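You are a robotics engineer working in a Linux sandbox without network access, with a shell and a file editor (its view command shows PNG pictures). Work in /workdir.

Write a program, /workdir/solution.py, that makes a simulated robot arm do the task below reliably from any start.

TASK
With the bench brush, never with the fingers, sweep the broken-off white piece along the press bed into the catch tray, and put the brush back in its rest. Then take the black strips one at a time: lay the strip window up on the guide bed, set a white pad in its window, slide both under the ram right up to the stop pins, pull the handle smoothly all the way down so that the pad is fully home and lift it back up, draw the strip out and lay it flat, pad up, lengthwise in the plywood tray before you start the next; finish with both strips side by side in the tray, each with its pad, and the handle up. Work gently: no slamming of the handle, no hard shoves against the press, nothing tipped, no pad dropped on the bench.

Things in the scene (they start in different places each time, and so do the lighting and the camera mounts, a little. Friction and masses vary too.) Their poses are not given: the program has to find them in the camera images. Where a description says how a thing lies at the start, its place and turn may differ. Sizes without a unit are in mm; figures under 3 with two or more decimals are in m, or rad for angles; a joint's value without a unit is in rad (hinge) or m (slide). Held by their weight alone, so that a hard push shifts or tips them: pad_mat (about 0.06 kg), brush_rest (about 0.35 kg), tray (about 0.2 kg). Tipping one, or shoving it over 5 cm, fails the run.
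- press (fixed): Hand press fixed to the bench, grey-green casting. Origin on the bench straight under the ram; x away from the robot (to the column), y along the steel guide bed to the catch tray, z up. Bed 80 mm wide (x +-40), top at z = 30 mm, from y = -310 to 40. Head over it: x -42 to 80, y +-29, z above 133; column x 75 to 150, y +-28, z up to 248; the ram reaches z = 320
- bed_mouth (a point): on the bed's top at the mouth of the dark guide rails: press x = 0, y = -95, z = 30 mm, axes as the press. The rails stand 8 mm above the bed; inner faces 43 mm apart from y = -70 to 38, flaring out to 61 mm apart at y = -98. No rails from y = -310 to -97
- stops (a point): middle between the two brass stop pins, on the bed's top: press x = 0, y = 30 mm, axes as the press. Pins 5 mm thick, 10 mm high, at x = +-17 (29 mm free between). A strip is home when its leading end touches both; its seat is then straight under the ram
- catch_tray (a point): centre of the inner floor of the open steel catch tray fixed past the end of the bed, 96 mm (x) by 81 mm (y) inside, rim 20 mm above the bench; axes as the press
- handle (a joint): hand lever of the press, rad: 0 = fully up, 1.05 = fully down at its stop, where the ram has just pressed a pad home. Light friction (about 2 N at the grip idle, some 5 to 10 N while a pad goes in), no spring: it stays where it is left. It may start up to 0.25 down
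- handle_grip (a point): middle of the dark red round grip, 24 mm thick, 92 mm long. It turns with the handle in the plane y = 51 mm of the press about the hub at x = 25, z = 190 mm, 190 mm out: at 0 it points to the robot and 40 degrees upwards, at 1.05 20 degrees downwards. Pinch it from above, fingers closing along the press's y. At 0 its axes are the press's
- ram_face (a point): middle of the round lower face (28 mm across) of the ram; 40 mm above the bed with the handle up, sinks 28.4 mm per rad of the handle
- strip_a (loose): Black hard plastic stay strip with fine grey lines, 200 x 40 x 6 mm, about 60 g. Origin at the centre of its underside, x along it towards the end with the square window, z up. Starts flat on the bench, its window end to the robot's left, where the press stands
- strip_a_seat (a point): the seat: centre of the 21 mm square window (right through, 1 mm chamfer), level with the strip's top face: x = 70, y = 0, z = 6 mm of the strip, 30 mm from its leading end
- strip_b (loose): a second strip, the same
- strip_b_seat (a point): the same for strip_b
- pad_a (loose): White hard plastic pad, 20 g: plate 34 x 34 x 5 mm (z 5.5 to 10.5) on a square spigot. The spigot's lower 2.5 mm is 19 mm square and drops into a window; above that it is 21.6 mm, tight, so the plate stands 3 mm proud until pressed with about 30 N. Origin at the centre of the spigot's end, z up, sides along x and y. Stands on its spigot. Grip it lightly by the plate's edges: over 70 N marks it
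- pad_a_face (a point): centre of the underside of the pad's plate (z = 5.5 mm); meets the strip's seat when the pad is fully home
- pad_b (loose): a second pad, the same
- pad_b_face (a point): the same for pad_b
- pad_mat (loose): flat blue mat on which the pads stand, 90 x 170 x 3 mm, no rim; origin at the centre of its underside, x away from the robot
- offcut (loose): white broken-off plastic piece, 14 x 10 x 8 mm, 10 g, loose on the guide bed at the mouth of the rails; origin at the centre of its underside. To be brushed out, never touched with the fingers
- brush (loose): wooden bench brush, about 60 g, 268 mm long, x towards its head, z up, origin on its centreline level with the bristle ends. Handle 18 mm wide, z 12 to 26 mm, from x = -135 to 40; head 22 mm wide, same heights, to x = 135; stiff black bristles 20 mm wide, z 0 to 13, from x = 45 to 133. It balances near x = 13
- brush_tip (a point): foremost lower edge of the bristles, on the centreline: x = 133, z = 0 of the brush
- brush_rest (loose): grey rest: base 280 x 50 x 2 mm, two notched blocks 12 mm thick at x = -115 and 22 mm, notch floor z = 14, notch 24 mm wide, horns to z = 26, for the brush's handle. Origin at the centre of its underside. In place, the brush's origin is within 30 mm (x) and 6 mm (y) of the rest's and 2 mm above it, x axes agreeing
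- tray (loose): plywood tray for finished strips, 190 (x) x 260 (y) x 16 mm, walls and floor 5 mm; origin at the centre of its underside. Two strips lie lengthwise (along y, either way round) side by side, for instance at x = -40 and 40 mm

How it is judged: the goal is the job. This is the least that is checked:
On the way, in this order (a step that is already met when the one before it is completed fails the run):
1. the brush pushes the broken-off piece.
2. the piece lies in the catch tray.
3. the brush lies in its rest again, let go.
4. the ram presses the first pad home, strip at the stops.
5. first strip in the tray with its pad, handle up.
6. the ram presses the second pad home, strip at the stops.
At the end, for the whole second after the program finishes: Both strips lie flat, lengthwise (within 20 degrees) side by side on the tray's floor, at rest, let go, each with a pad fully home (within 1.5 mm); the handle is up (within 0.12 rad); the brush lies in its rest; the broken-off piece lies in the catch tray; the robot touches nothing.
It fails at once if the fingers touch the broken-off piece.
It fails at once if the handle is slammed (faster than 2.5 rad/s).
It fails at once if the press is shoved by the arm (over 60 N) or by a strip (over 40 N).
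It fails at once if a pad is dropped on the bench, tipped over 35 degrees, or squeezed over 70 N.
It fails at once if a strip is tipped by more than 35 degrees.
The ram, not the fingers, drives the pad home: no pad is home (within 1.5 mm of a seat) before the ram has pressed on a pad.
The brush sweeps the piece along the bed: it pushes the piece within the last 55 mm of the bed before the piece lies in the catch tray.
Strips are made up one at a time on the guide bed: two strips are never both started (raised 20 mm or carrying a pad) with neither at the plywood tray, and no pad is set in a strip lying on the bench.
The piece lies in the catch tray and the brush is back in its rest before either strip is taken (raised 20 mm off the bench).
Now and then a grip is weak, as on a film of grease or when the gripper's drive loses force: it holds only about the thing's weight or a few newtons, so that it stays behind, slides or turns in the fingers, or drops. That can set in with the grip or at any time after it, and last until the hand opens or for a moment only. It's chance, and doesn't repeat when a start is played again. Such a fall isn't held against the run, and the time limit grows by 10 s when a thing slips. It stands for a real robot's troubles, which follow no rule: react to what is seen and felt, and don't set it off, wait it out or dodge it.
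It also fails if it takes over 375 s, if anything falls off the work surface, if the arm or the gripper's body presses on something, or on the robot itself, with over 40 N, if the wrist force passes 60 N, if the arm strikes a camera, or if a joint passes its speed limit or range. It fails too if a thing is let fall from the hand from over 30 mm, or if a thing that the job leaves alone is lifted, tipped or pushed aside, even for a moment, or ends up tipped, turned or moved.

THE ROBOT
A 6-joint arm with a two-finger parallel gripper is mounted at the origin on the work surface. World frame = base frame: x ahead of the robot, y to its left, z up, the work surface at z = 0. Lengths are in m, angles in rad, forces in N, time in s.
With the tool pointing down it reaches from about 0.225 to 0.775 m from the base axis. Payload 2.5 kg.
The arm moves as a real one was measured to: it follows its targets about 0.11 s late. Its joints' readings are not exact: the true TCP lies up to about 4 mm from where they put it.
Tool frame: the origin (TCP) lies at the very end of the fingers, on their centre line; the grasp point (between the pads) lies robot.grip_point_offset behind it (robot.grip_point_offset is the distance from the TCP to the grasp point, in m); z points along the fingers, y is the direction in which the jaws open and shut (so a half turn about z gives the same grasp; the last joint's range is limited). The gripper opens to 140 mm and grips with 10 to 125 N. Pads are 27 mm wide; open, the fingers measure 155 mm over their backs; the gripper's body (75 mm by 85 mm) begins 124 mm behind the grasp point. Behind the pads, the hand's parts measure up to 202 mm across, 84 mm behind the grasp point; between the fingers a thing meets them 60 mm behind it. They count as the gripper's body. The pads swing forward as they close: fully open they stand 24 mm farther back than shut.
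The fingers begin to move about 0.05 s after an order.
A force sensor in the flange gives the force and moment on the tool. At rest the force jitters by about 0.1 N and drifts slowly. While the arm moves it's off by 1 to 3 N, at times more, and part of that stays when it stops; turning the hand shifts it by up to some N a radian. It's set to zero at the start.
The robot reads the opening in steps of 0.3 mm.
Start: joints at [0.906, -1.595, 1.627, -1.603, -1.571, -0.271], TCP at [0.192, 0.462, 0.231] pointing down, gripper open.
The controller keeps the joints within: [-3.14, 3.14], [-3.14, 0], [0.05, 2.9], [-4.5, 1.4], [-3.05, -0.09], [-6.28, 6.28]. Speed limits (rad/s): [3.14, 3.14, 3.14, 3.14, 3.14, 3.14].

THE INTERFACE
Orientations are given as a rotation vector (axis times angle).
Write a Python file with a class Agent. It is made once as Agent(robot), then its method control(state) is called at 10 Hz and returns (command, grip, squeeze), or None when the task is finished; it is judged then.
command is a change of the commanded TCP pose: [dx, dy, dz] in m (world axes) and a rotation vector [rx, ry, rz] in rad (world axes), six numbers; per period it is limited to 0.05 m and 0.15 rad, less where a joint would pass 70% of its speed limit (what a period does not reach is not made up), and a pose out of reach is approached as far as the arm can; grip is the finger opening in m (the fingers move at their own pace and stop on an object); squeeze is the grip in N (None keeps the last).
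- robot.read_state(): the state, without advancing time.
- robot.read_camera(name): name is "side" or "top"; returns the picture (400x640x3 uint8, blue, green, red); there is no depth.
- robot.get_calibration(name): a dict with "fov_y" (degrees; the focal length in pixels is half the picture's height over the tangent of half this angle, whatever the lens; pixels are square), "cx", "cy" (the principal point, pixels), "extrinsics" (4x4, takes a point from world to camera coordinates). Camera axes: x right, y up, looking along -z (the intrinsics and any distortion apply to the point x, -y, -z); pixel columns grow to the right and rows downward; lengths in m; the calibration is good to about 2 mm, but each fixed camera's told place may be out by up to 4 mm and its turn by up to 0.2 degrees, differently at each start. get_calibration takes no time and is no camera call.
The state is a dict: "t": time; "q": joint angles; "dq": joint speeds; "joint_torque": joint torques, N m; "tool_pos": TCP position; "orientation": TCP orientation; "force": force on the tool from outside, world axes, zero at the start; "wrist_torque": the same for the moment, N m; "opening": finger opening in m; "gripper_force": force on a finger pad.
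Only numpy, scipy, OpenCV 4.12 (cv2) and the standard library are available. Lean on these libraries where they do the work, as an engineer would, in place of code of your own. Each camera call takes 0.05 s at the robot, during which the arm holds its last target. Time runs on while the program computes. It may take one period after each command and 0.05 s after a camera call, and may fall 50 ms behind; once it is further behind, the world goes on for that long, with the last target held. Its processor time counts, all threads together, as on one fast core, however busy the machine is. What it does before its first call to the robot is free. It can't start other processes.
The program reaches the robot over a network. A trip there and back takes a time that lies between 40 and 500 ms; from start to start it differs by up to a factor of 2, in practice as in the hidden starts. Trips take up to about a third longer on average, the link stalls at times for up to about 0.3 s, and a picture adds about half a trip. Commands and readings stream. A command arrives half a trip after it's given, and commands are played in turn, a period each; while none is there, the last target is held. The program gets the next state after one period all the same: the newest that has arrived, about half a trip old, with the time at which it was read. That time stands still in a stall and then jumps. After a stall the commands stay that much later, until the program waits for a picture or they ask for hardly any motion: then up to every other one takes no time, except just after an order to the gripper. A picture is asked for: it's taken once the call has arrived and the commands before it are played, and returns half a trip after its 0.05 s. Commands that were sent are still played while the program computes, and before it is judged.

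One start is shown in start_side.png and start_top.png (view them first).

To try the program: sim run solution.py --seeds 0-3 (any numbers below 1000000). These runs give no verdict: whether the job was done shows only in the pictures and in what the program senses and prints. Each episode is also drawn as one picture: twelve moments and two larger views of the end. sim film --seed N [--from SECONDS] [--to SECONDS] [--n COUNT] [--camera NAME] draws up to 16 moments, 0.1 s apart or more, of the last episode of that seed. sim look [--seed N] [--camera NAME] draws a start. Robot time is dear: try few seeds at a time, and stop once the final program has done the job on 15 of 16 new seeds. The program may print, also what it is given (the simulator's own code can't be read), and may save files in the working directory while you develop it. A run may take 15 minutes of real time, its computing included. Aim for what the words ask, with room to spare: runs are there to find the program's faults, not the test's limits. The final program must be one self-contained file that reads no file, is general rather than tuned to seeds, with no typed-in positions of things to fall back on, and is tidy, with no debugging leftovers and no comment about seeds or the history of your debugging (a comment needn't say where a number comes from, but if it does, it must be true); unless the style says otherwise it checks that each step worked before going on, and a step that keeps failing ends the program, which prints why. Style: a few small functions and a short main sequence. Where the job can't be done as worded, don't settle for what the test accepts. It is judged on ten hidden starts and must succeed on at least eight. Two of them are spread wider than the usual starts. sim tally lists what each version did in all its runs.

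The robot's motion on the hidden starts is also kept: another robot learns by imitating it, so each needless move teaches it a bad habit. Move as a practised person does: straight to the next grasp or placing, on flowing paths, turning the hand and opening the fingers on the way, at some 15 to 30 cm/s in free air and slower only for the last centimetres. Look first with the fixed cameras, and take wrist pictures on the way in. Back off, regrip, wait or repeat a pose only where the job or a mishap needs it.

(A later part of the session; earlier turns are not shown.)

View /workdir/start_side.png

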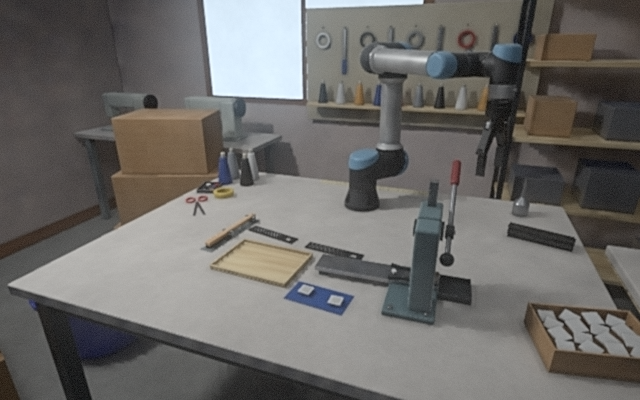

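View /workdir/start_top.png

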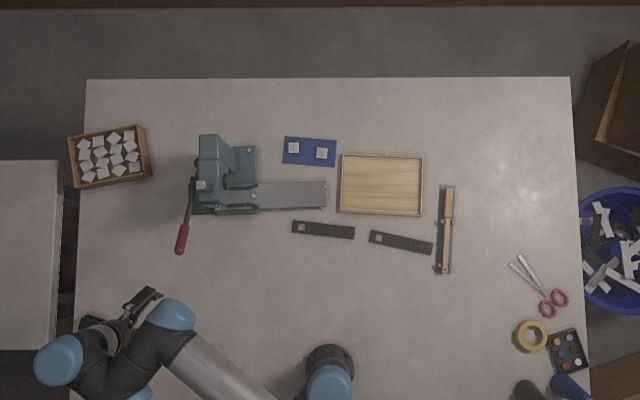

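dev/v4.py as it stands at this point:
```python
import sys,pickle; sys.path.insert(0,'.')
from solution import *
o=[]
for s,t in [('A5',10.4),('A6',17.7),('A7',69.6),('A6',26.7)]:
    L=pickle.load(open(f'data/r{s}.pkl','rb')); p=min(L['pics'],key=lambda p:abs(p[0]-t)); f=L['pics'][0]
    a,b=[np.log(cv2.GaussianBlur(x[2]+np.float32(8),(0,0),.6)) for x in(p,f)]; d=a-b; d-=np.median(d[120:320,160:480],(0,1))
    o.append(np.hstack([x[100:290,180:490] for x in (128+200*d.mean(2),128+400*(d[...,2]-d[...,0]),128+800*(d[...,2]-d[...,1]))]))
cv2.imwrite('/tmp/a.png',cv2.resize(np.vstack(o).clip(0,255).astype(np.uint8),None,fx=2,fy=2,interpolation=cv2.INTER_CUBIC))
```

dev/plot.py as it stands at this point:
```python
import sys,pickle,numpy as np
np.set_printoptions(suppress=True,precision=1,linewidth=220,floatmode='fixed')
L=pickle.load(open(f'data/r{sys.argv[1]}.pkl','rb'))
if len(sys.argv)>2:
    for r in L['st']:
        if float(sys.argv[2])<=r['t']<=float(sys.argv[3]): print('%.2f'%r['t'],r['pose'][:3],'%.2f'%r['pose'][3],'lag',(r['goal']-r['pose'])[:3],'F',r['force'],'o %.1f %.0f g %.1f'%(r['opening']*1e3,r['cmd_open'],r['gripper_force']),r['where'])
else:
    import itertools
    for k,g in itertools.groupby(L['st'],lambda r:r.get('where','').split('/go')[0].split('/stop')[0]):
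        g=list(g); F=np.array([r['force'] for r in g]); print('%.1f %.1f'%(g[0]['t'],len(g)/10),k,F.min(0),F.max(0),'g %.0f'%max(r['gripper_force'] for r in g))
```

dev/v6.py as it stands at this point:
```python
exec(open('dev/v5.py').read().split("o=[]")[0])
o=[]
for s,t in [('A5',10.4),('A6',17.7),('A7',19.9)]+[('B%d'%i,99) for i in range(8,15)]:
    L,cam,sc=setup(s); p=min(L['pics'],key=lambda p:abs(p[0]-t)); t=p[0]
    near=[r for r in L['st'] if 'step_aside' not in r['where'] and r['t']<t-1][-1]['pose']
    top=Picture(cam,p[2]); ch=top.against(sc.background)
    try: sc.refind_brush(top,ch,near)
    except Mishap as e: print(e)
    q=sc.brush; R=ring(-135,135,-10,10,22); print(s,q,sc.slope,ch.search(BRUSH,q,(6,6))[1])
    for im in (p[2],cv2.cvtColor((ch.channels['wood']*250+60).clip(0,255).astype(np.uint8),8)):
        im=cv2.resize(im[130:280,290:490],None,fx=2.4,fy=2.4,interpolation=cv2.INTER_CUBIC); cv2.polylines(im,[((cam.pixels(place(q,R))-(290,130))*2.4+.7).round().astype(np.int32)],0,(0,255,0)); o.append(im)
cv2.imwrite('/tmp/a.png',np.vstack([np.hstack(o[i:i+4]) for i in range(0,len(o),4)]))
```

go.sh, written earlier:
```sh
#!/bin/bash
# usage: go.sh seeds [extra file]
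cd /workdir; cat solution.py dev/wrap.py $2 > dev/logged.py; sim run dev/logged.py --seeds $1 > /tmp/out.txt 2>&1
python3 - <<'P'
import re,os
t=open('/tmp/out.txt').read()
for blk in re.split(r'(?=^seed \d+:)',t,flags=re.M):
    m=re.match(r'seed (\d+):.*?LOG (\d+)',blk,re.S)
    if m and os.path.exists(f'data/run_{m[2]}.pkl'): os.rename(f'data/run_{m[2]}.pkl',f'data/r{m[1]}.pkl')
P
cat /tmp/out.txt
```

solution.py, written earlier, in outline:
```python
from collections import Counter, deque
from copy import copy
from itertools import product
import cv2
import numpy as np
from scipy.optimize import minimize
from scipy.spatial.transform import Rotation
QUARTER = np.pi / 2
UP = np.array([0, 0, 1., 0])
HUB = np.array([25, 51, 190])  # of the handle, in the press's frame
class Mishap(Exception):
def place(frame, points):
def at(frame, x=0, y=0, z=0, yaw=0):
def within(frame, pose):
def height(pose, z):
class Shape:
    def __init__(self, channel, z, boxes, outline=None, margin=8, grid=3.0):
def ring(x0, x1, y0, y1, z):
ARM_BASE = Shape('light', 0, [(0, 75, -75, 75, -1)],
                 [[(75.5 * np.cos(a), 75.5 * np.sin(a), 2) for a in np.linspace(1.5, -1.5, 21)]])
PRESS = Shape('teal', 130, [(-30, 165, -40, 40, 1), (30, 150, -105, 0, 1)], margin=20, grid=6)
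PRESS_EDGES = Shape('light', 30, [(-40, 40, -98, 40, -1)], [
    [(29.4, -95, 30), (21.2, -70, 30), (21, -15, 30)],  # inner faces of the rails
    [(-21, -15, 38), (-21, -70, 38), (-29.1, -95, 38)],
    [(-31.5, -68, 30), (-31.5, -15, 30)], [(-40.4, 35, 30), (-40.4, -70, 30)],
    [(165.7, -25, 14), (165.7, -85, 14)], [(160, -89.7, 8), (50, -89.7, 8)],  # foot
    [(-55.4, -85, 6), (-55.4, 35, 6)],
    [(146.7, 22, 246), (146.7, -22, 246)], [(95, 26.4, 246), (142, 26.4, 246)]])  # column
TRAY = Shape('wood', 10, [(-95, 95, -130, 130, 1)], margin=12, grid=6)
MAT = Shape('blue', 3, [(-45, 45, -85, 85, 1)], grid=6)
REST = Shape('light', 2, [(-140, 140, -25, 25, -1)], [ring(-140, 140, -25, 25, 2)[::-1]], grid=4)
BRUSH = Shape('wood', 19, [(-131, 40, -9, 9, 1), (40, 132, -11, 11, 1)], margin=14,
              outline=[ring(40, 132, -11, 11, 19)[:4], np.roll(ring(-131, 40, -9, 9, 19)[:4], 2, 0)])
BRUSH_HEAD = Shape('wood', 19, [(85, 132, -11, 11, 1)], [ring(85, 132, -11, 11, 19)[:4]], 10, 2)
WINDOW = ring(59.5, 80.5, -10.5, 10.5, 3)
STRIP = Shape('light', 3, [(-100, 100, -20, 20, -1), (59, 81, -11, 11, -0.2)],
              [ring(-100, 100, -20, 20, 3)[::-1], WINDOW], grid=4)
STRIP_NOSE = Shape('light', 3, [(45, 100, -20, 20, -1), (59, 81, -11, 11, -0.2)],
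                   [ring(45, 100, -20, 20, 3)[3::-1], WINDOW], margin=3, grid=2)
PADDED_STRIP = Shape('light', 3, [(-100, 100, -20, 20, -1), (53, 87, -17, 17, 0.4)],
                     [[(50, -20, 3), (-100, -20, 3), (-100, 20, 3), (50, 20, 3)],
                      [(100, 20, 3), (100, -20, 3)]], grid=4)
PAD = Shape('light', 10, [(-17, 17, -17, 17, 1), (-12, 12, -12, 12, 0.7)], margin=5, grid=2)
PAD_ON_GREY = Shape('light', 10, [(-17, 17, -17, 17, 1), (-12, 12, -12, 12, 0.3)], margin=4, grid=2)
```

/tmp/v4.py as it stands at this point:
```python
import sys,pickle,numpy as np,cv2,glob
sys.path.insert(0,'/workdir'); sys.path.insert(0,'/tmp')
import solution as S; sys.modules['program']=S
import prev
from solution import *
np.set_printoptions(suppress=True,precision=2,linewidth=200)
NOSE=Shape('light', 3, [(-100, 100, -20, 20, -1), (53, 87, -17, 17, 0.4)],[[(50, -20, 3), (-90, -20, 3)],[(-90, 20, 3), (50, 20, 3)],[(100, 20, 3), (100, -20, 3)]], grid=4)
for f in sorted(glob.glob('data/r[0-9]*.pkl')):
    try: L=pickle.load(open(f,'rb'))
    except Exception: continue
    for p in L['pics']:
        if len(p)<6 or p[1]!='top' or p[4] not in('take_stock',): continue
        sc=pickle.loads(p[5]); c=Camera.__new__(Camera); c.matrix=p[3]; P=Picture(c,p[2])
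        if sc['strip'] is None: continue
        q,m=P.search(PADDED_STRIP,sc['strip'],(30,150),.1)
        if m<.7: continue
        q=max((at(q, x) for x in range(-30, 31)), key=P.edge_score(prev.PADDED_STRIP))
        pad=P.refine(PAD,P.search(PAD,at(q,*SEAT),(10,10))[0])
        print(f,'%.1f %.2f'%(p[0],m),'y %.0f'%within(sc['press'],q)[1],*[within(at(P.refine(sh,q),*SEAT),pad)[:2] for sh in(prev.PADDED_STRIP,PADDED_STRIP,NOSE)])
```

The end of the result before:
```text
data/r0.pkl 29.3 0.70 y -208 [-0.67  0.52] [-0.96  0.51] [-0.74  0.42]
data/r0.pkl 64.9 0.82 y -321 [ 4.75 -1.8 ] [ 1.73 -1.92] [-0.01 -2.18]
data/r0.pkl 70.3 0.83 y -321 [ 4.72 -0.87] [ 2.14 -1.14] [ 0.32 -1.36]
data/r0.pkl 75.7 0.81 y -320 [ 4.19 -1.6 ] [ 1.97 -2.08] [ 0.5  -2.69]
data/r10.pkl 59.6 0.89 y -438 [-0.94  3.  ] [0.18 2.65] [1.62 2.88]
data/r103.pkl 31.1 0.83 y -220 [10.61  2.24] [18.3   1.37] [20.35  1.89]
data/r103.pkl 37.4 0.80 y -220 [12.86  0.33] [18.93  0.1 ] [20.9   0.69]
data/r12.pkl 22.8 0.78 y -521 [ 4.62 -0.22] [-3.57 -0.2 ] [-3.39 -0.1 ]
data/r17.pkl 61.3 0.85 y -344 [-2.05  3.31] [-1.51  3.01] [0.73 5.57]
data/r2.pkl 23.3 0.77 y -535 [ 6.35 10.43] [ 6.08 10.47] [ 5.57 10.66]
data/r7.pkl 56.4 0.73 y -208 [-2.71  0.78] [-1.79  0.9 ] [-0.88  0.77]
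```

```bash
cd /workdir && python3 - <<'E'
s=open('/tmp/v4.py').read()
s=s.replace("    for p in L['pics']:\n","""    def pic(p):
        c=Camera.__new__(Camera); c.matrix=p[3].copy(); return Picture(c,p[2])
    try: bg=Scene(pic(L['pics'][0]),pic(L['pics'][1])).background
    except Exception: continue
    for p in L['pics']:
""").replace("P=Picture(c,p[2])","P=Picture(c,p[2]).against(bg)").replace("P.edge_score(prev.PADDED_STRIP)","P.edge_score(PADDED_STRIP)").replace("m<.7","m<.78")
open('/tmp/v4.py','w').write(s)
E
python3 /tmp/v4.py
```

```text
data/r0.pkl 64.9 0.84 y -319 [ 4.61 -1.45] [ 2.   -1.84] [-0.45 -1.77]
data/r0.pkl 70.3 0.85 y -319 [ 4.64 -0.12] [ 1.78 -0.65] [-0.38 -0.76]
data/r0.pkl 75.7 0.84 y -319 [ 2.98 -1.79] [ 2.18 -1.5 ] [ 0.75 -1.74]
data/r10.pkl 59.6 0.88 y -437 [-0.1   2.36] [0.52 1.86] [1.84 2.16]
data/r103.pkl 31.1 0.84 y -207 [-1.35  2.25] [-0.18  2.22] [1.25 1.9 ]
data/r103.pkl 37.4 0.81 y -207 [ 0.43 -0.27] [ 1.92 -0.31] [ 3.04 -0.51]
data/r12.pkl 22.8 0.78 y -532 [16.33 -3.24] [16.94 -3.23] [16.6  -3.22]
data/r12.pkl 43.3 0.84 y -69 [-5.19  1.81] [-4.39  1.7 ] [5.6  2.31]
data/r12.pkl 49.1 0.84 y -68 [-5.47  1.57] [-4.63  1.54] [5.67 2.13]
data/r12.pkl 55.1 0.84 y -68 [-4.88  0.97] [-3.78  0.92] [5.98 1.87]
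data/r12.pkl 60.9 0.84 y -68 [-5.04  1.17] [-3.25  0.83] [6.86 2.04]
data/r13.pkl 37.1 0.81 y -98 [-0.71  0.78] [1.55 0.82] [3.87 0.94]
data/r17.pkl 61.3 0.81 y -344 [-1.84  3.19] [-1.31  2.79] [0.87 4.53]
data/r7.pkl 69.6 0.86 y -87 [-4.34  0.72] [-3.11  0.57] [1.55 0.8 ]
```

```bash
cd /workdir && dev/go.sh 103,101 /tmp/x.py | grep -v -e 'fit TRAY' -e low -e 'fit STRIP 0.9'
```

```text
seed 103: ran (96.25 s, 0.96 s of it while the program computed)
  peaks (forces smoothed over 0.04 s; joint_speed as a share of its limit): {'wrist_N': 31.41, 'joint_speed': 0.36}
  printed:
    LOG 1799218099003773702
    0.0   handle 0.255 0.8
    6.7   fit BRUSH_HEAD 0.80 [-1.17  0.57  0.    0.  ]
    9.5   fit BRUSH_HEAD 0.74 [-2.26 -2.58  0.    0.  ]
    9.5   trim [-1.29 -0.04  0.    0.  ] at [533.61  -1.26  57.     1.6 ]
    14.0   piece 0.67 16 120
    14.0   fit BRUSH_HEAD 0.67 [-4.86 -1.07  0.    0.  ]
    18.1   trim [-2.8  -0.04  0.    0.  ] at [ 418.36 -346.5    62.     -0.07]
    28.5   feel True left [ 0.    0.   -3.15] F [-2.44 -0.24  7.76] dt 1.1
    set_pad: the pad did not drop into the window
    30.8   fit PAD 0.98 [-0.09  0.09  0.    0.  ]
    30.8   handle 0.260 1.0
    30.8   fit PADDED_STRIP 0.83 [ 2.33  1.86  0.   -0.01]
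    30.8   fit PADDED_STRIP 0.83 [ 0.85  3.39 15.   -0.01]
    30.8   trim [-0.27  0.03  0.    0.  ] at [247.47 -40.07 140.     1.6 ]
    30.8   fit PAD 0.96 [ 2.73  3.5   0.   -0.01]
    30.8   fit PAD 0.96 [ 0.32  5.07 15.5  -0.01]
    34.9   feel True left [ 0.    0.   -5.01] F [-1.65  0.5   5.66] dt 0.6
    set_pad: the pad did not drop into the window
    37.2   fit PAD 0.98 [-0.1   0.04  0.    0.  ]
    37.2   handle 0.260 1.0
    37.2   fit PADDED_STRIP 0.82 [ 1.73 -0.16  0.    0.02]
    37.2   fit PADDED_STRIP 0.82 [ 0.17  1.34 15.    0.02]
    37.2   fit PAD 0.95 [2.98 1.59 0.   0.03]
    37.2   fit PAD 0.95 [ 0.59  3.08 15.5   0.03]
    43.0   feel True left [-0.16  5.73  0.  ] F [ -0.05 -13.6    3.55] dt 1.5
    51.0   feel True left [ 3.04  0.08 -8.1 ] F [-17.15  -6.42  15.44] dt 2.4
    56.8   handle 0.030 0.8
    60.1   fit PAD 0.92 [-0.32  2.25  0.   -0.03]
    60.8   trim [-2.8   0.03  0.    0.  ] at [ 612.01 -214.2    62.      1.57]
    70.7   feel True left [ 0.    0.   -0.96] F [-1.9  -1.03  4.09] dt 1.8
    76.0   feel True left [-0.18  6.59  0.  ] F [ 11.63 -10.47  -0.09] dt 1.8
    84.4   feel True left [ 1.43  0.04 -3.8 ] F [-24.03  -6.09  18.55] dt 2.8
    90.2   handle 0.020 0.4
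    93.5   fit PAD 0.89 [ 0.1   2.79  0.   -0.02]
    94.7 END trim [-2.8   0.03  0.    0.  ] 
seed 101: ran (95.46 s, 1.02 s of it while the program computed)
  peaks (forces smoothed over 0.04 s; joint_speed as a share of its limit): {'wrist_N': 26.94, 'joint_speed': 0.41}
  printed:
    LOG 1799218099003736102
    0.0   handle 0.030 0.6
    6.5   fit BRUSH_HEAD 0.79 [-3.92  2.16  0.    0.  ]
    8.8   fit BRUSH_HEAD 0.81 [0.06 0.97 0.   0.  ]
    8.8   trim [0.49 0.   0.   0.  ] at [543.82  22.    57.     1.57]
    13.6   piece 0.45 -6 46
    13.6   fit BRUSH_HEAD 0.72 [-10.57   0.03   0.     0.  ]
    17.4   trim [-2.8  0.   0.   0. ] at [ 465.92 -339.18   62.      0.14]
    27.4   feel True left [ 0.    0.   -3.45] F [-2.57 -0.18  5.38] dt 0.9
    set_pad: the pad did not drop into the window
    29.8   fit PAD 0.98 [-0.  0.  0.  0.]
    29.8   handle 0.030 0.4
    29.8   fit PADDED_STRIP 0.93 [ 2.6   2.6   0.   -0.01]
    29.8   fit PADDED_STRIP 0.93 [ 0.93  4.32 15.   -0.01]
    29.8   trim [1.14 0.01 0.   0.  ] at [246.06 -40.01 140.     1.57]
    29.8   fit PAD 0.93 [1.21 3.47 0.   0.  ]
    29.8   fit PAD 0.93 [-1.44  5.36 15.5   0.  ]
    33.3   WEAK 1.3623462636134054 set_pad/come_down/go
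    34.1   feel True left [ 0.    0.   -4.29] F [-2.63 -1.86  4.95] dt 0.7
    set_pad: the pad did not drop into the window
    36.5   fit PAD 0.98 [ 0.05 -0.01  0.   -0.  ]
    36.5   handle 0.030 0.6
    36.5   fit PADDED_STRIP 0.92 [ 1.57 -1.47  0.    0.  ]
    36.5   fit PADDED_STRIP 0.92 [-0.14  0.34 15.    0.  ]
    36.5   fit PAD 0.97 [ 1.72 -0.07  0.    0.03]
    36.5   fit PAD 0.97 [-0.93  1.81 15.5   0.01]
    39.7   WEAK 9.026054441928864 slide_home/go
    42.3   feel True left [-0.01  4.07  0.  ] F [ -2.14 -11.09   3.67] dt 1.4
    49.5   feel True left [ 3.46  0.01 -9.22] F [-11.5   -9.29  18.02] dt 1.7
    55.3   handle 0.020 0.0
    58.5   fit PAD 0.87 [-3.03  0.9   0.    0.  ]
    59.1   trim [-2.8   0.01  0.    0.  ] at [ 625.35 -181.49   62.      1.57]
    68.7   feel True left [ 0.   0.  -3.3] F [-3.61  0.24  5.59] dt 1.1
    set_pad: the pad did not drop into the window
    71.1   fit PAD 0.91 [-3.12  0.41  0.   -0.01]
    71.1   handle 0.020 0.2
    71.1   fit PADDED_STRIP 0.92 [ 1.48  2.5   0.   -0.01]
    71.1   fit PADDED_STRIP 0.92 [-0.23  4.38 15.   -0.01]
    71.1   trim [1.23 0.02 0.   0.  ] at [245.97 -40.01 140.     1.57]
    71.1   fit PAD 0.94 [1.3  3.48 0.   0.02]
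    71.1   fit PAD 0.94 [-1.37  5.33 15.5   0.02]
    76.7   feel True left [-0.01  6.49  0.  ] F [ -1.74 -12.37   4.  ] dt 1.2
    83.9   feel True left [  4.     0.01 -10.65] F [-10.87  -6.83  18.12] dt 1.6
    89.7   handle 0.025 0.2
    92.8   fit PAD 0.88 [-0.7   0.7   0.   -0.01]
    94.0 END trim [1.23 0.02 0.   0.  ] 
seed 101 drawn, picture: /workdir/pics/film_73_101.png
seed 103 drawn, picture: /workdir/pics/film_73_103.png
2 run
```

```bash
cd /workdir && cat > /tmp/v5.py <<'E'
import sys,pickle,numpy as np,cv2,glob
sys.path.insert(0,'/workdir')
import solution as S; sys.modules['program']=S
from solution import *
np.set_printoptions(suppress=True,precision=2,linewidth=200)
P8=Shape('light', 10, [(-17, 17, -17, 17, 1), (-12, 12, -12, 12, 0.7)],[ring(-17,17,-17,17,8)], margin=5, grid=2)
for f in ('data/r101.pkl','data/r103.pkl'):
    L=pickle.load(open(f,'rb'))
    for p in L['pics']:
        if p[4]!='take_stock': continue
        c=Camera.__new__(Camera); c.matrix=p[3]; P=Picture(c,p[2]); sc=pickle.loads(p[5])
        eye=np.linalg.solve(c.matrix[:,:3],-c.matrix[:,3]); print(eye,sc['strip'])
        st=P.refine(PADDED_STRIP,P.search(PADDED_STRIP,sc['strip'],(6,6))[0])
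        for z in (3.5,5.5):
          q=P.search(PAD,at(st,70,0,z),(8,8))[0]
          print(z,[within(at(st,*SEAT),P.refine(sh,q))[:2] for sh in(PAD,P8)])
E
python3 /tmp/v5.py
```

```text
[ 387.09   -8.52 1322.34] [545.07 141.31  30.     1.57]
3.5 [array([-1.61,  1.07]), array([-1.3 ,  0.85])]
5.5 [array([-2.02,  1.29]), array([-1.68,  1.  ])]
[ 387.09   -8.52 1322.34] [540.75 142.24  30.     1.57]
3.5 [array([-0.23,  1.12]), array([0.11, 0.89])]
5.5 [array([-0.5 ,  1.43]), array([-0.23,  1.12])]
[ 387.09   -8.52 1322.34] [545.07 141.31  30.     1.57]
3.5 [array([-0.54,  1.14]), array([-0.16,  0.92])]
5.5 [array([-0.91,  1.37]), array([-0.54,  1.14])]
[ 392.37  -19.49 1333.22] [527.18 113.6   30.     1.6 ]
3.5 [array([0.1 , 2.24]), array([0.36, 1.97])]
5.5 [array([-0.26,  2.46]), array([0.1 , 2.24])]
[ 392.37  -19.49 1333.22] [523.78 114.36  30.     1.59]
3.5 [array([1.02, 0.32]), array([1.32, 0.1 ])]
5.5 [array([0.66, 0.47]), array([0.98, 0.27])]
```

```bash
cd /workdir && sim run solution.py --seeds 200-203
```

```text
seed 200: ran (92.56 s, 1.11 s of it while the program computed)
  peaks (forces smoothed over 0.04 s; joint_speed as a share of its limit): {'wrist_N': 50.72, 'joint_speed': 0.36}
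  printed:
    clear_bed: the brush is slipping in the fingers
    clear_bed: the brush is not in its rest
seed 201: ran (93.17 s, 0.92 s of it while the program computed)
  peaks (forces smoothed over 0.04 s; joint_speed as a share of its limit): {'wrist_N': 26.86, 'joint_speed': 0.37}
  printed:
    set_pad: the pad did not drop into the window
    set_pad: it slipped out of the fingers
seed 202: ran (98.3 s, 0.87 s of it while the program computed)
  peaks (forces smoothed over 0.04 s; joint_speed as a share of its limit): {'wrist_N': 27.22, 'joint_speed': 0.36}
  printed:
    clear_bed: it slipped out of the fingers
    slide_home: the strip is not at the stops
seed 203: ran (88.13 s, 0.66 s of it while the program computed)
  peaks (forces smoothed over 0.04 s; joint_speed as a share of its limit): {'wrist_N': 31.15, 'joint_speed': 0.36}
seed 200 drawn, picture: /workdir/pics/film_77_200.png
seed 201 drawn, picture: /workdir/pics/film_77_201.png
seed 202 drawn, picture: /workdir/pics/film_77_202.png
seed 203 drawn, picture: /workdir/pics/film_77_203.png
4 run
```

View /workdir/pics/film_77_200.png

```bash
cd /workdir && sim film --seed 200 --from 5 --to 26 --n 16 --camera side; sim film --seed 201 --from 22 --to 42 --n 16 --camera top; sim tally | tail -1
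```

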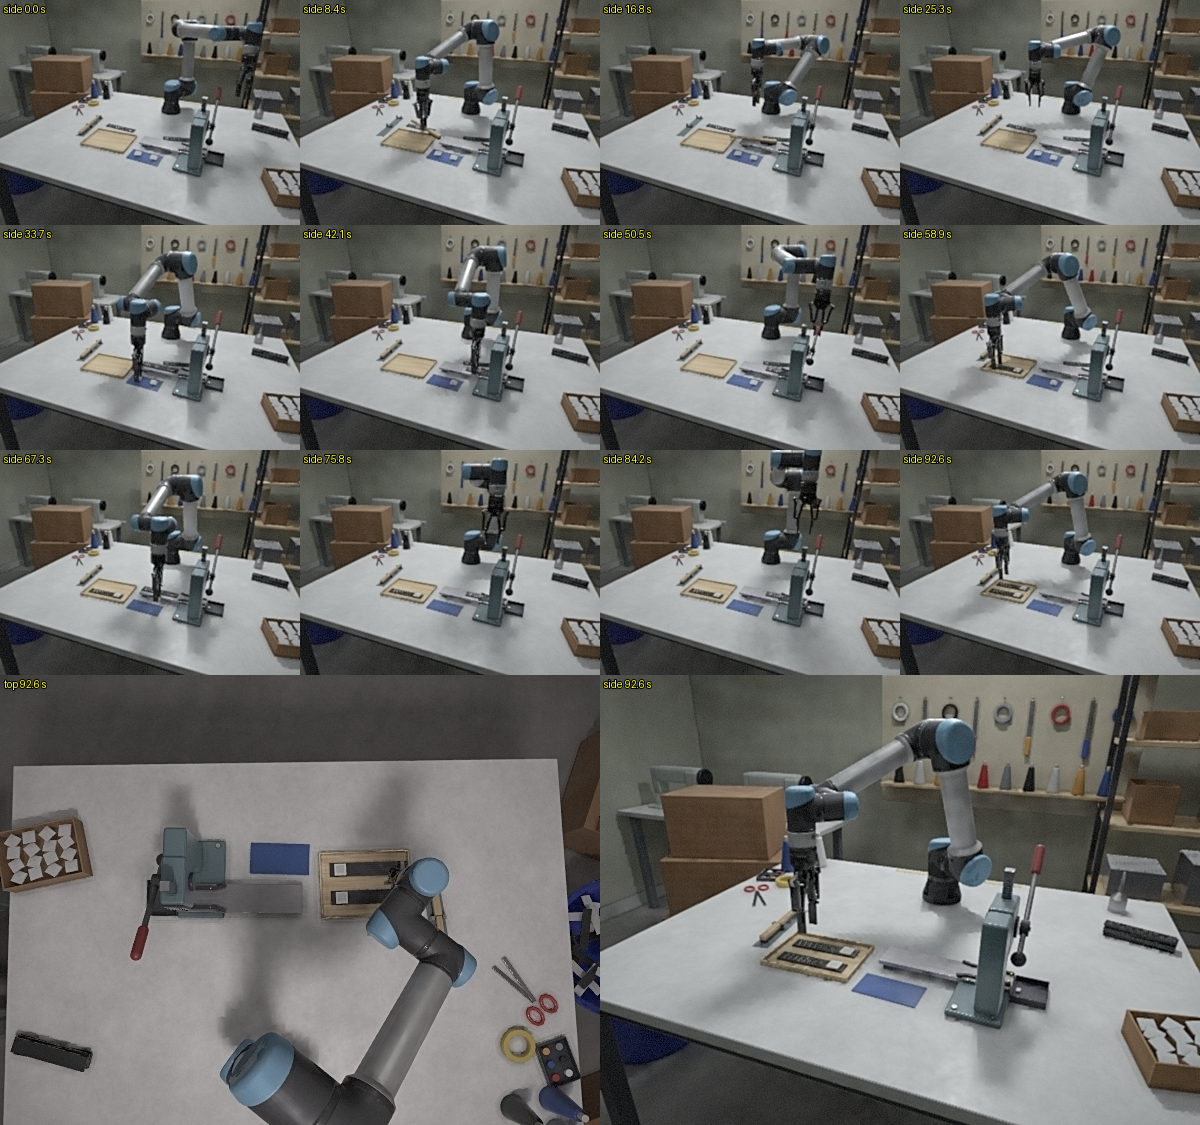

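```text
picture: /workdir/pics/part_3_200.png
picture: /workdir/pics/part_4_201.png
version 19, solution.py as it stands: 4 runs, on seeds 200-203; peak wrist force 51 N, highest fall 8 mm, largest shift of a thing to be left alone 0 mm
```

View /workdir/pics/part_3_200.png

```bash
cd /workdir && sim film --seed 200 --from 19 --to 28 --n 4 --camera top;  sim film --seed 200 --from 21.5 --to 24.5 --n 4 --camera side
```

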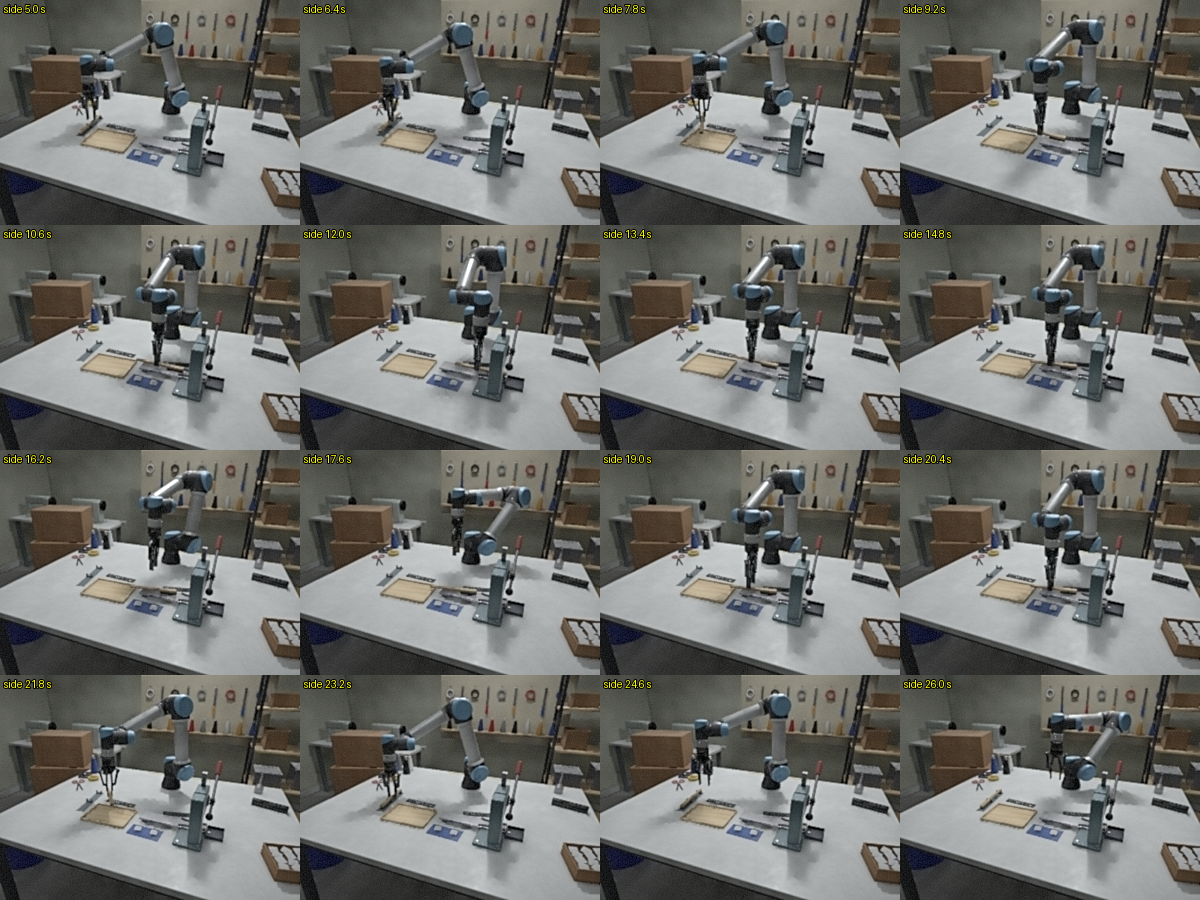

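```text
picture: /workdir/pics/part_5_200.png
picture: /workdir/pics/part_6_200.png
```

View /workdir/pics/part_5_200.png

View /workdir/pics/part_6_200.png

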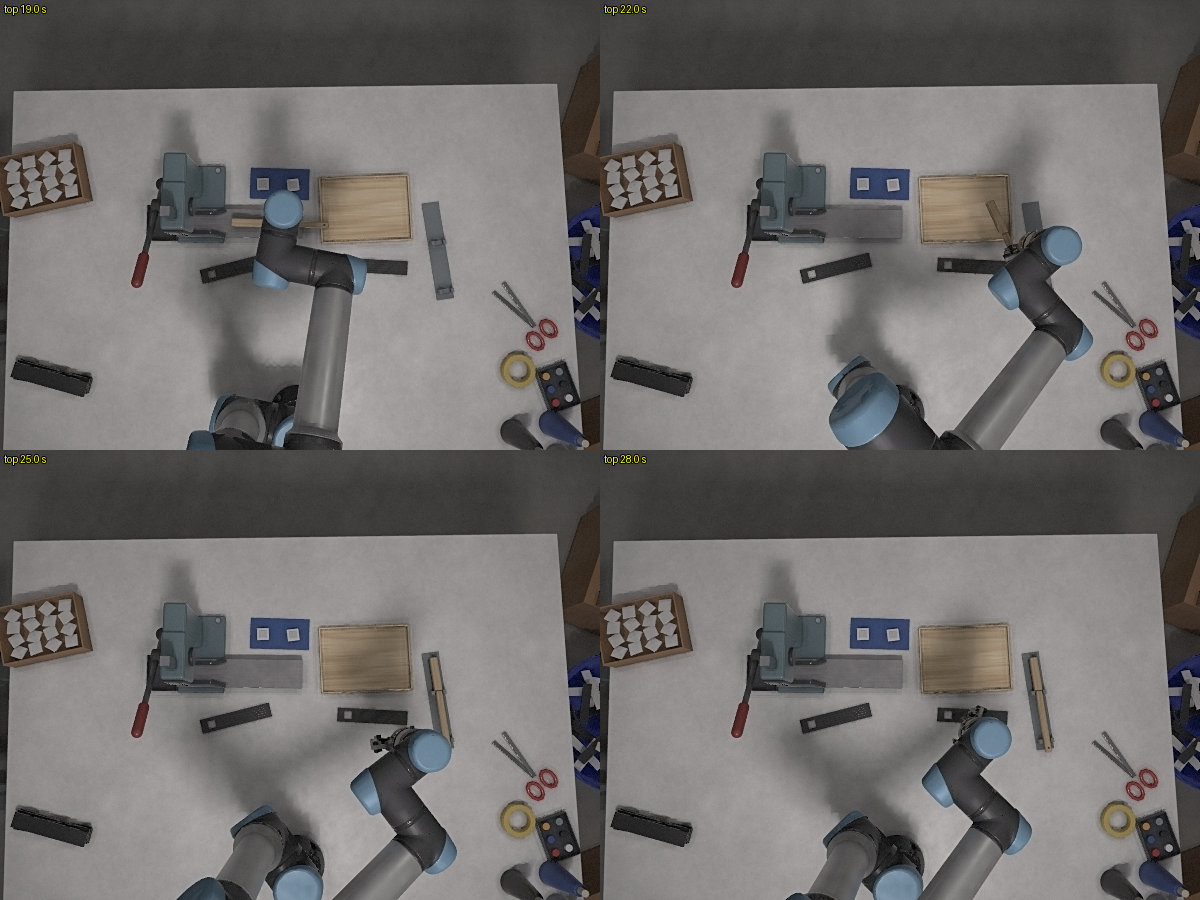

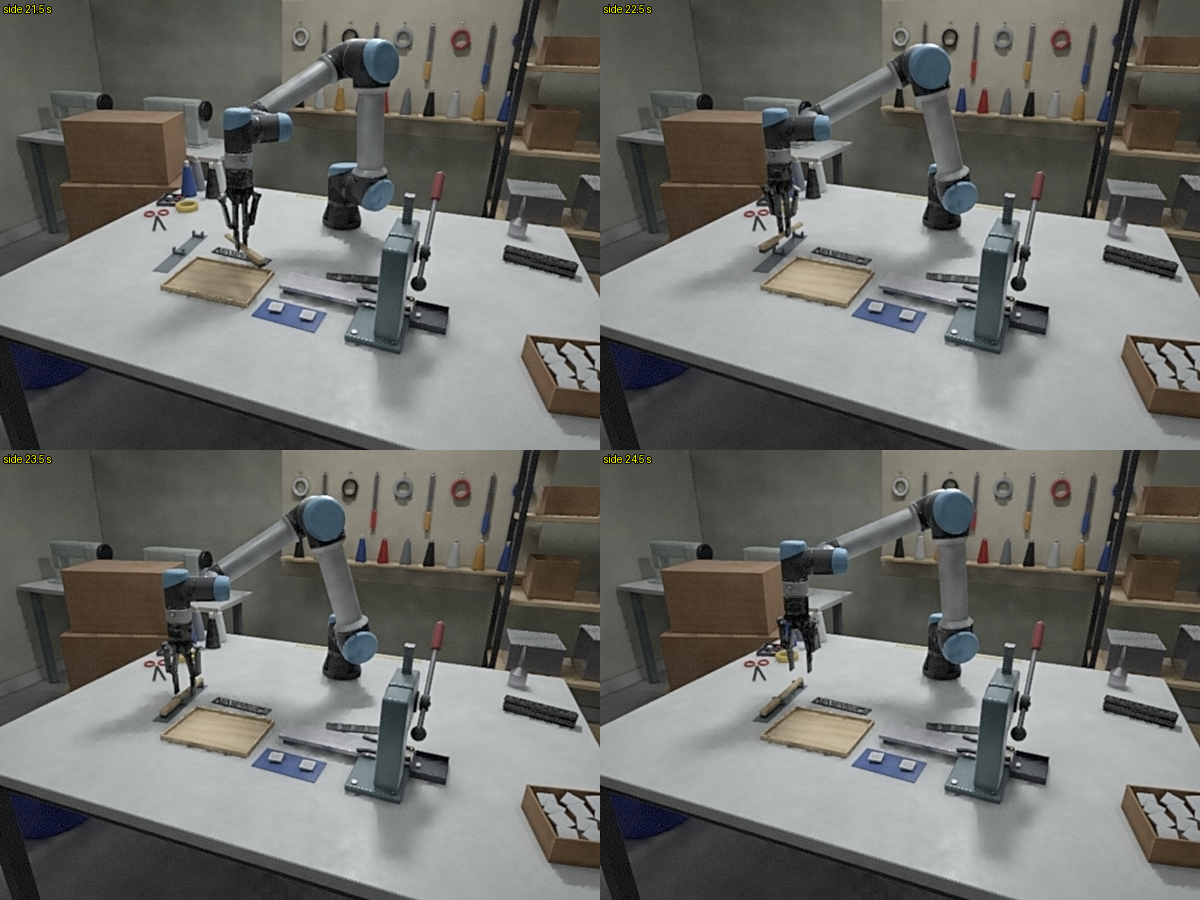

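```bash
cd /workdir && cat > /tmp/x.py <<'E'
_sb=Job.sight_brush
def _sight(s,p,tol,firm=True):
    if tol==16:
        h,m=p.search(BRUSH_HEAD,s.held(),(45,20)); _say('side',m,within(s.held(),p.refine(BRUSH_HEAD,h,turn=False))); tol=-1
    return (yield from _sb(s,p,tol,firm))
Job.sight_brush=_sight
def _run(s):
    yield from s.leave_start(); yield from s.carry_out(s.clear_bed)
Job.run=_run
E
dev/go.sh 200 /tmp/x.py; python3 dev/plot.py 200
```

```text
seed 200: ran (27.66 s, 0.97 s of it while the program computed)
  peaks (forces smoothed over 0.04 s; joint_speed as a share of its limit): {'wrist_N': 4.4, 'joint_speed': 0.3}
  printed:
    LOG 1799218385242321271
    0.0   handle 0.065 -0.2
    6.7   fit BRUSH_HEAD 0.79 [-3.17  0.11  0.    0.  ]
    8.9   fit BRUSH_HEAD 0.76 [-3.47 -1.55  0.    0.  ]
    8.9   trim [-0.77  0.03  0.    0.  ] at [519.92 -39.33  57.     1.53]
    13.3   piece 0.76 -4 54
    13.3   fit BRUSH_HEAD 0.73 [ -1.11 -16.42   0.     0.  ]
    13.3 side 0.72904265 [ -1.11 -16.42   0.     0.  ]
    13.3   fit BRUSH_HEAD 0.73 [ -1.11 -16.42   0.     0.  ]
    clear_bed: the brush is slipping in the fingers
    16.7   fit TRAY 0.93 [0.32 0.73 0.   0.  ]
    16.7   fit STRIP 0.96 [-0.24 -0.11  0.    0.  ]
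    16.7   fit STRIP 0.93 [ 0.05 -0.07  0.   -0.  ]
    16.7   fit PAD 0.93 [ 0.1   0.    0.   -0.01]
    16.7   fit PAD 0.97 [ 0.18 -0.15  0.    0.01]
    16.7   handle 0.070 0.0
    16.7   fit BRUSH 0.88 [ 7.17 -1.23  0.   -0.02]
    16.7   fit REST 0.90 [-5.52  0.46  0.   -0.  ]
    16.7   fit BRUSH 0.90 [130.64 449.02  25.14   1.39]
    clear_bed: the brush is not in its rest
    25.8   fit TRAY 0.94 [ 0.04 -0.17  0.    0.  ]
    25.8   fit STRIP 0.96 [ 0.23  0.06  0.   -0.  ]
    25.8   fit STRIP 0.92 [-0.05 -0.04  0.    0.  ]
    25.8   fit PAD 0.94 [-0.04  0.01  0.    0.01]
    25.8   fit PAD 0.97 [ 0.    0.05  0.   -0.  ]
    25.8   handle 0.070 0.0
    25.8   fit BRUSH 0.91 [-11.35   2.74   0.     0.  ]
    25.8   fit BRUSH 0.91 [-11.41  -1.46 -13.     0.  ]
    25.8 END trim [-0.77  0.03  0.    0.  ] 
seed 200 drawn, picture: /workdir/pics/film_78_200.png
1 run
0.0 3.8 _run/clear_bed/take_brush/reach/come_down [-2.6 -1.8 -2.0] [1.4 1.9 1.2] g 0
4.9 0.9 _run/clear_bed/take_brush/grip [-0.2 -1.6 -0.7] [1.6 1.3 0.7] g 0
5.8 0.4 _run/clear_bed/take_brush/lift_out/rise [-0.1 -0.9 -0.7] [ 0.2 -0.3  1.3] g 20
6.2 5.2 _run/clear_bed/sweep [-3.1 -2.3 -3.3] [1.3 1.9 1.1] g 20
11.9 0.9 _run/clear_bed/sweep/lift_out [-1.0 -1.1 -1.9] [0.2 1.7 0.0] g 20
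12.8 0.5 _run/clear_bed/sweep [-0.8 -1.2 -2.2] [-0.3  0.8 -0.9] g 20
13.3 0.4 _run/clear_bed/sweep/_sight/sight_brush/put/come_down [-1.1 -0.4 -1.0] [ 0.4 -0.1 -0.2] g 20
14.0 0.5 _run/clear_bed/sweep/_sight/sight_brush/put [-0.4 -0.9 -1.4] [ 0.5 -0.2 -0.1] g 20
14.5 0.2 _run/clear_bed/sweep/_sight/sight_brush/put/let_go [-1.6 -2.4  3.2] [-0.4 -2.3  4.0] g 21
14.7 0.2 _run/step_aside/let_go [-0.7 -2.8  0.1] [-0.1 -0.7  4.6] g 21
14.9 0.3 _run/step_aside/rise [-0.1 -0.9  0.4] [ 0.1 -0.7  0.4] g 0
15.1 1.5 _run/step_aside [-0.7 -2.0 -2.2] [1.4 1.2 0.9] g 0
16.7 1.4 _run/clear_bed/take_brush/reach/come_down [-1.7 -1.3 -1.2] [0.6 0.6 1.0] g 0
18.6 1.1 _run/clear_bed/take_brush/grip [-0.6 -1.1 -0.4] [1.1 1.0 1.0] g 0
19.7 0.3 _run/clear_bed/take_brush/lift_out/rise [-0.3 -0.1  0.9] [-0.1  0.4  1.2] g 21
20.0 2.1 _run/clear_bed/return_brush/put/come_down [-1.1 -2.1 -2.5] [1.1 1.4 1.1] g 21
22.1 0.5 _run/clear_bed/return_brush/put [-0.5 -1.7 -0.9] [1.0 0.8 0.8] g 21
22.6 0.2 _run/clear_bed/return_brush/put/let_go [-0.2 -0.5 -1.2] [ 0.5 -0.2  1.3] g 21
22.8 0.2 _run/step_aside/let_go [-0.4  0.1 -0.1] [1.1 0.1 1.1] g 21
23.4 0.4 _run/step_aside/rise [-0.4 -0.4 -0.4] [0.1 0.2 0.1] g 0
23.8 2.0 _run/step_aside [-1.4 -2.5 -2.3] [1.3 3.2 1.1] g 0
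25.8 0.1 _run [-0.7  0.3 -1.1] [-0.7  0.3 -1.1] g 0
```

```bash
cd /workdir && cat > /tmp/v6.py <<'E'
import sys,pickle,numpy as np,cv2
sys.path.insert(0,'/workdir')
import solution as S; sys.modules['program']=S
from solution import *
np.set_printoptions(suppress=True,precision=2,linewidth=200)
L=pickle.load(open('data/r200.pkl','rb')); ts=np.array([r['t'] for r in L['st']])
def pic(p):
    c=Camera.__new__(Camera); c.matrix=p[3].copy(); return Picture(c,p[2])
top,side=pic(L['pics'][0]),pic(L['pics'][1]); raw=pic(L['pics'][1]); sc=Scene(top,side)
for q in sc.pads: f,m=raw.search(PAD,q,(20,14)); print(f-q,m)
def crop(P,cen,sh,poses,w=70,h=25,k=8):
    u=P.camera.pixels(cen).astype(int)
    t=cv2.resize(P.image[u[1]-h:u[1]+h,u[0]-w:u[0]+w],None,fx=k,fy=k,interpolation=cv2.INTER_CUBIC)
    for pose,col in zip(poses,[(0,255,0),(255,0,255)]):
        for q in P.camera.pixels(place(pose,sh.points)).reshape(-1,2): cv2.circle(t,tuple(((q-u+(w+.5,h+.5))*k).astype(int)),1,col,-1)
    return t
T=[crop(raw,sc.pads[0][:3],PAD,sc.pads)]
p=[p for p in L['pics'] if p[1]=='side'][1]; g=L['st'][np.searchsorted(ts,p[0])-1]['goal']; held=at(g,15,0,-11)
T.append(crop(pic(p),at(held,60,0,19)[:3],BRUSH,[held]))
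p=[p for p in L['pics'] if p[4]=='take_stock'][0]; ch=pic(p).against(sc.background)
sc.refind_brush(pic(p),ch,held); print(within(held,sc.brush))
T.append(crop(pic(p),held[:3],BRUSH,[height(held,30),sc.brush]))
ch.image=cv2.cvtColor(np.clip(ch.channels['wood']*160+40,0,255).astype(np.uint8),cv2.COLOR_GRAY2BGR)
T.append(crop(ch,held[:3],BRUSH,[height(held,30),sc.brush]))
cv2.imwrite('/tmp/a.png',np.vstack(T))
E
python3 /tmp/v6.py
```

View /tmp/a.png

```text
[3.33 6.4  0.   0.  ] 0.9306062
[3.87 6.09 0.   0.  ] 0.9505975
[  8.31  -0.67 -20.86  -0.02]
```

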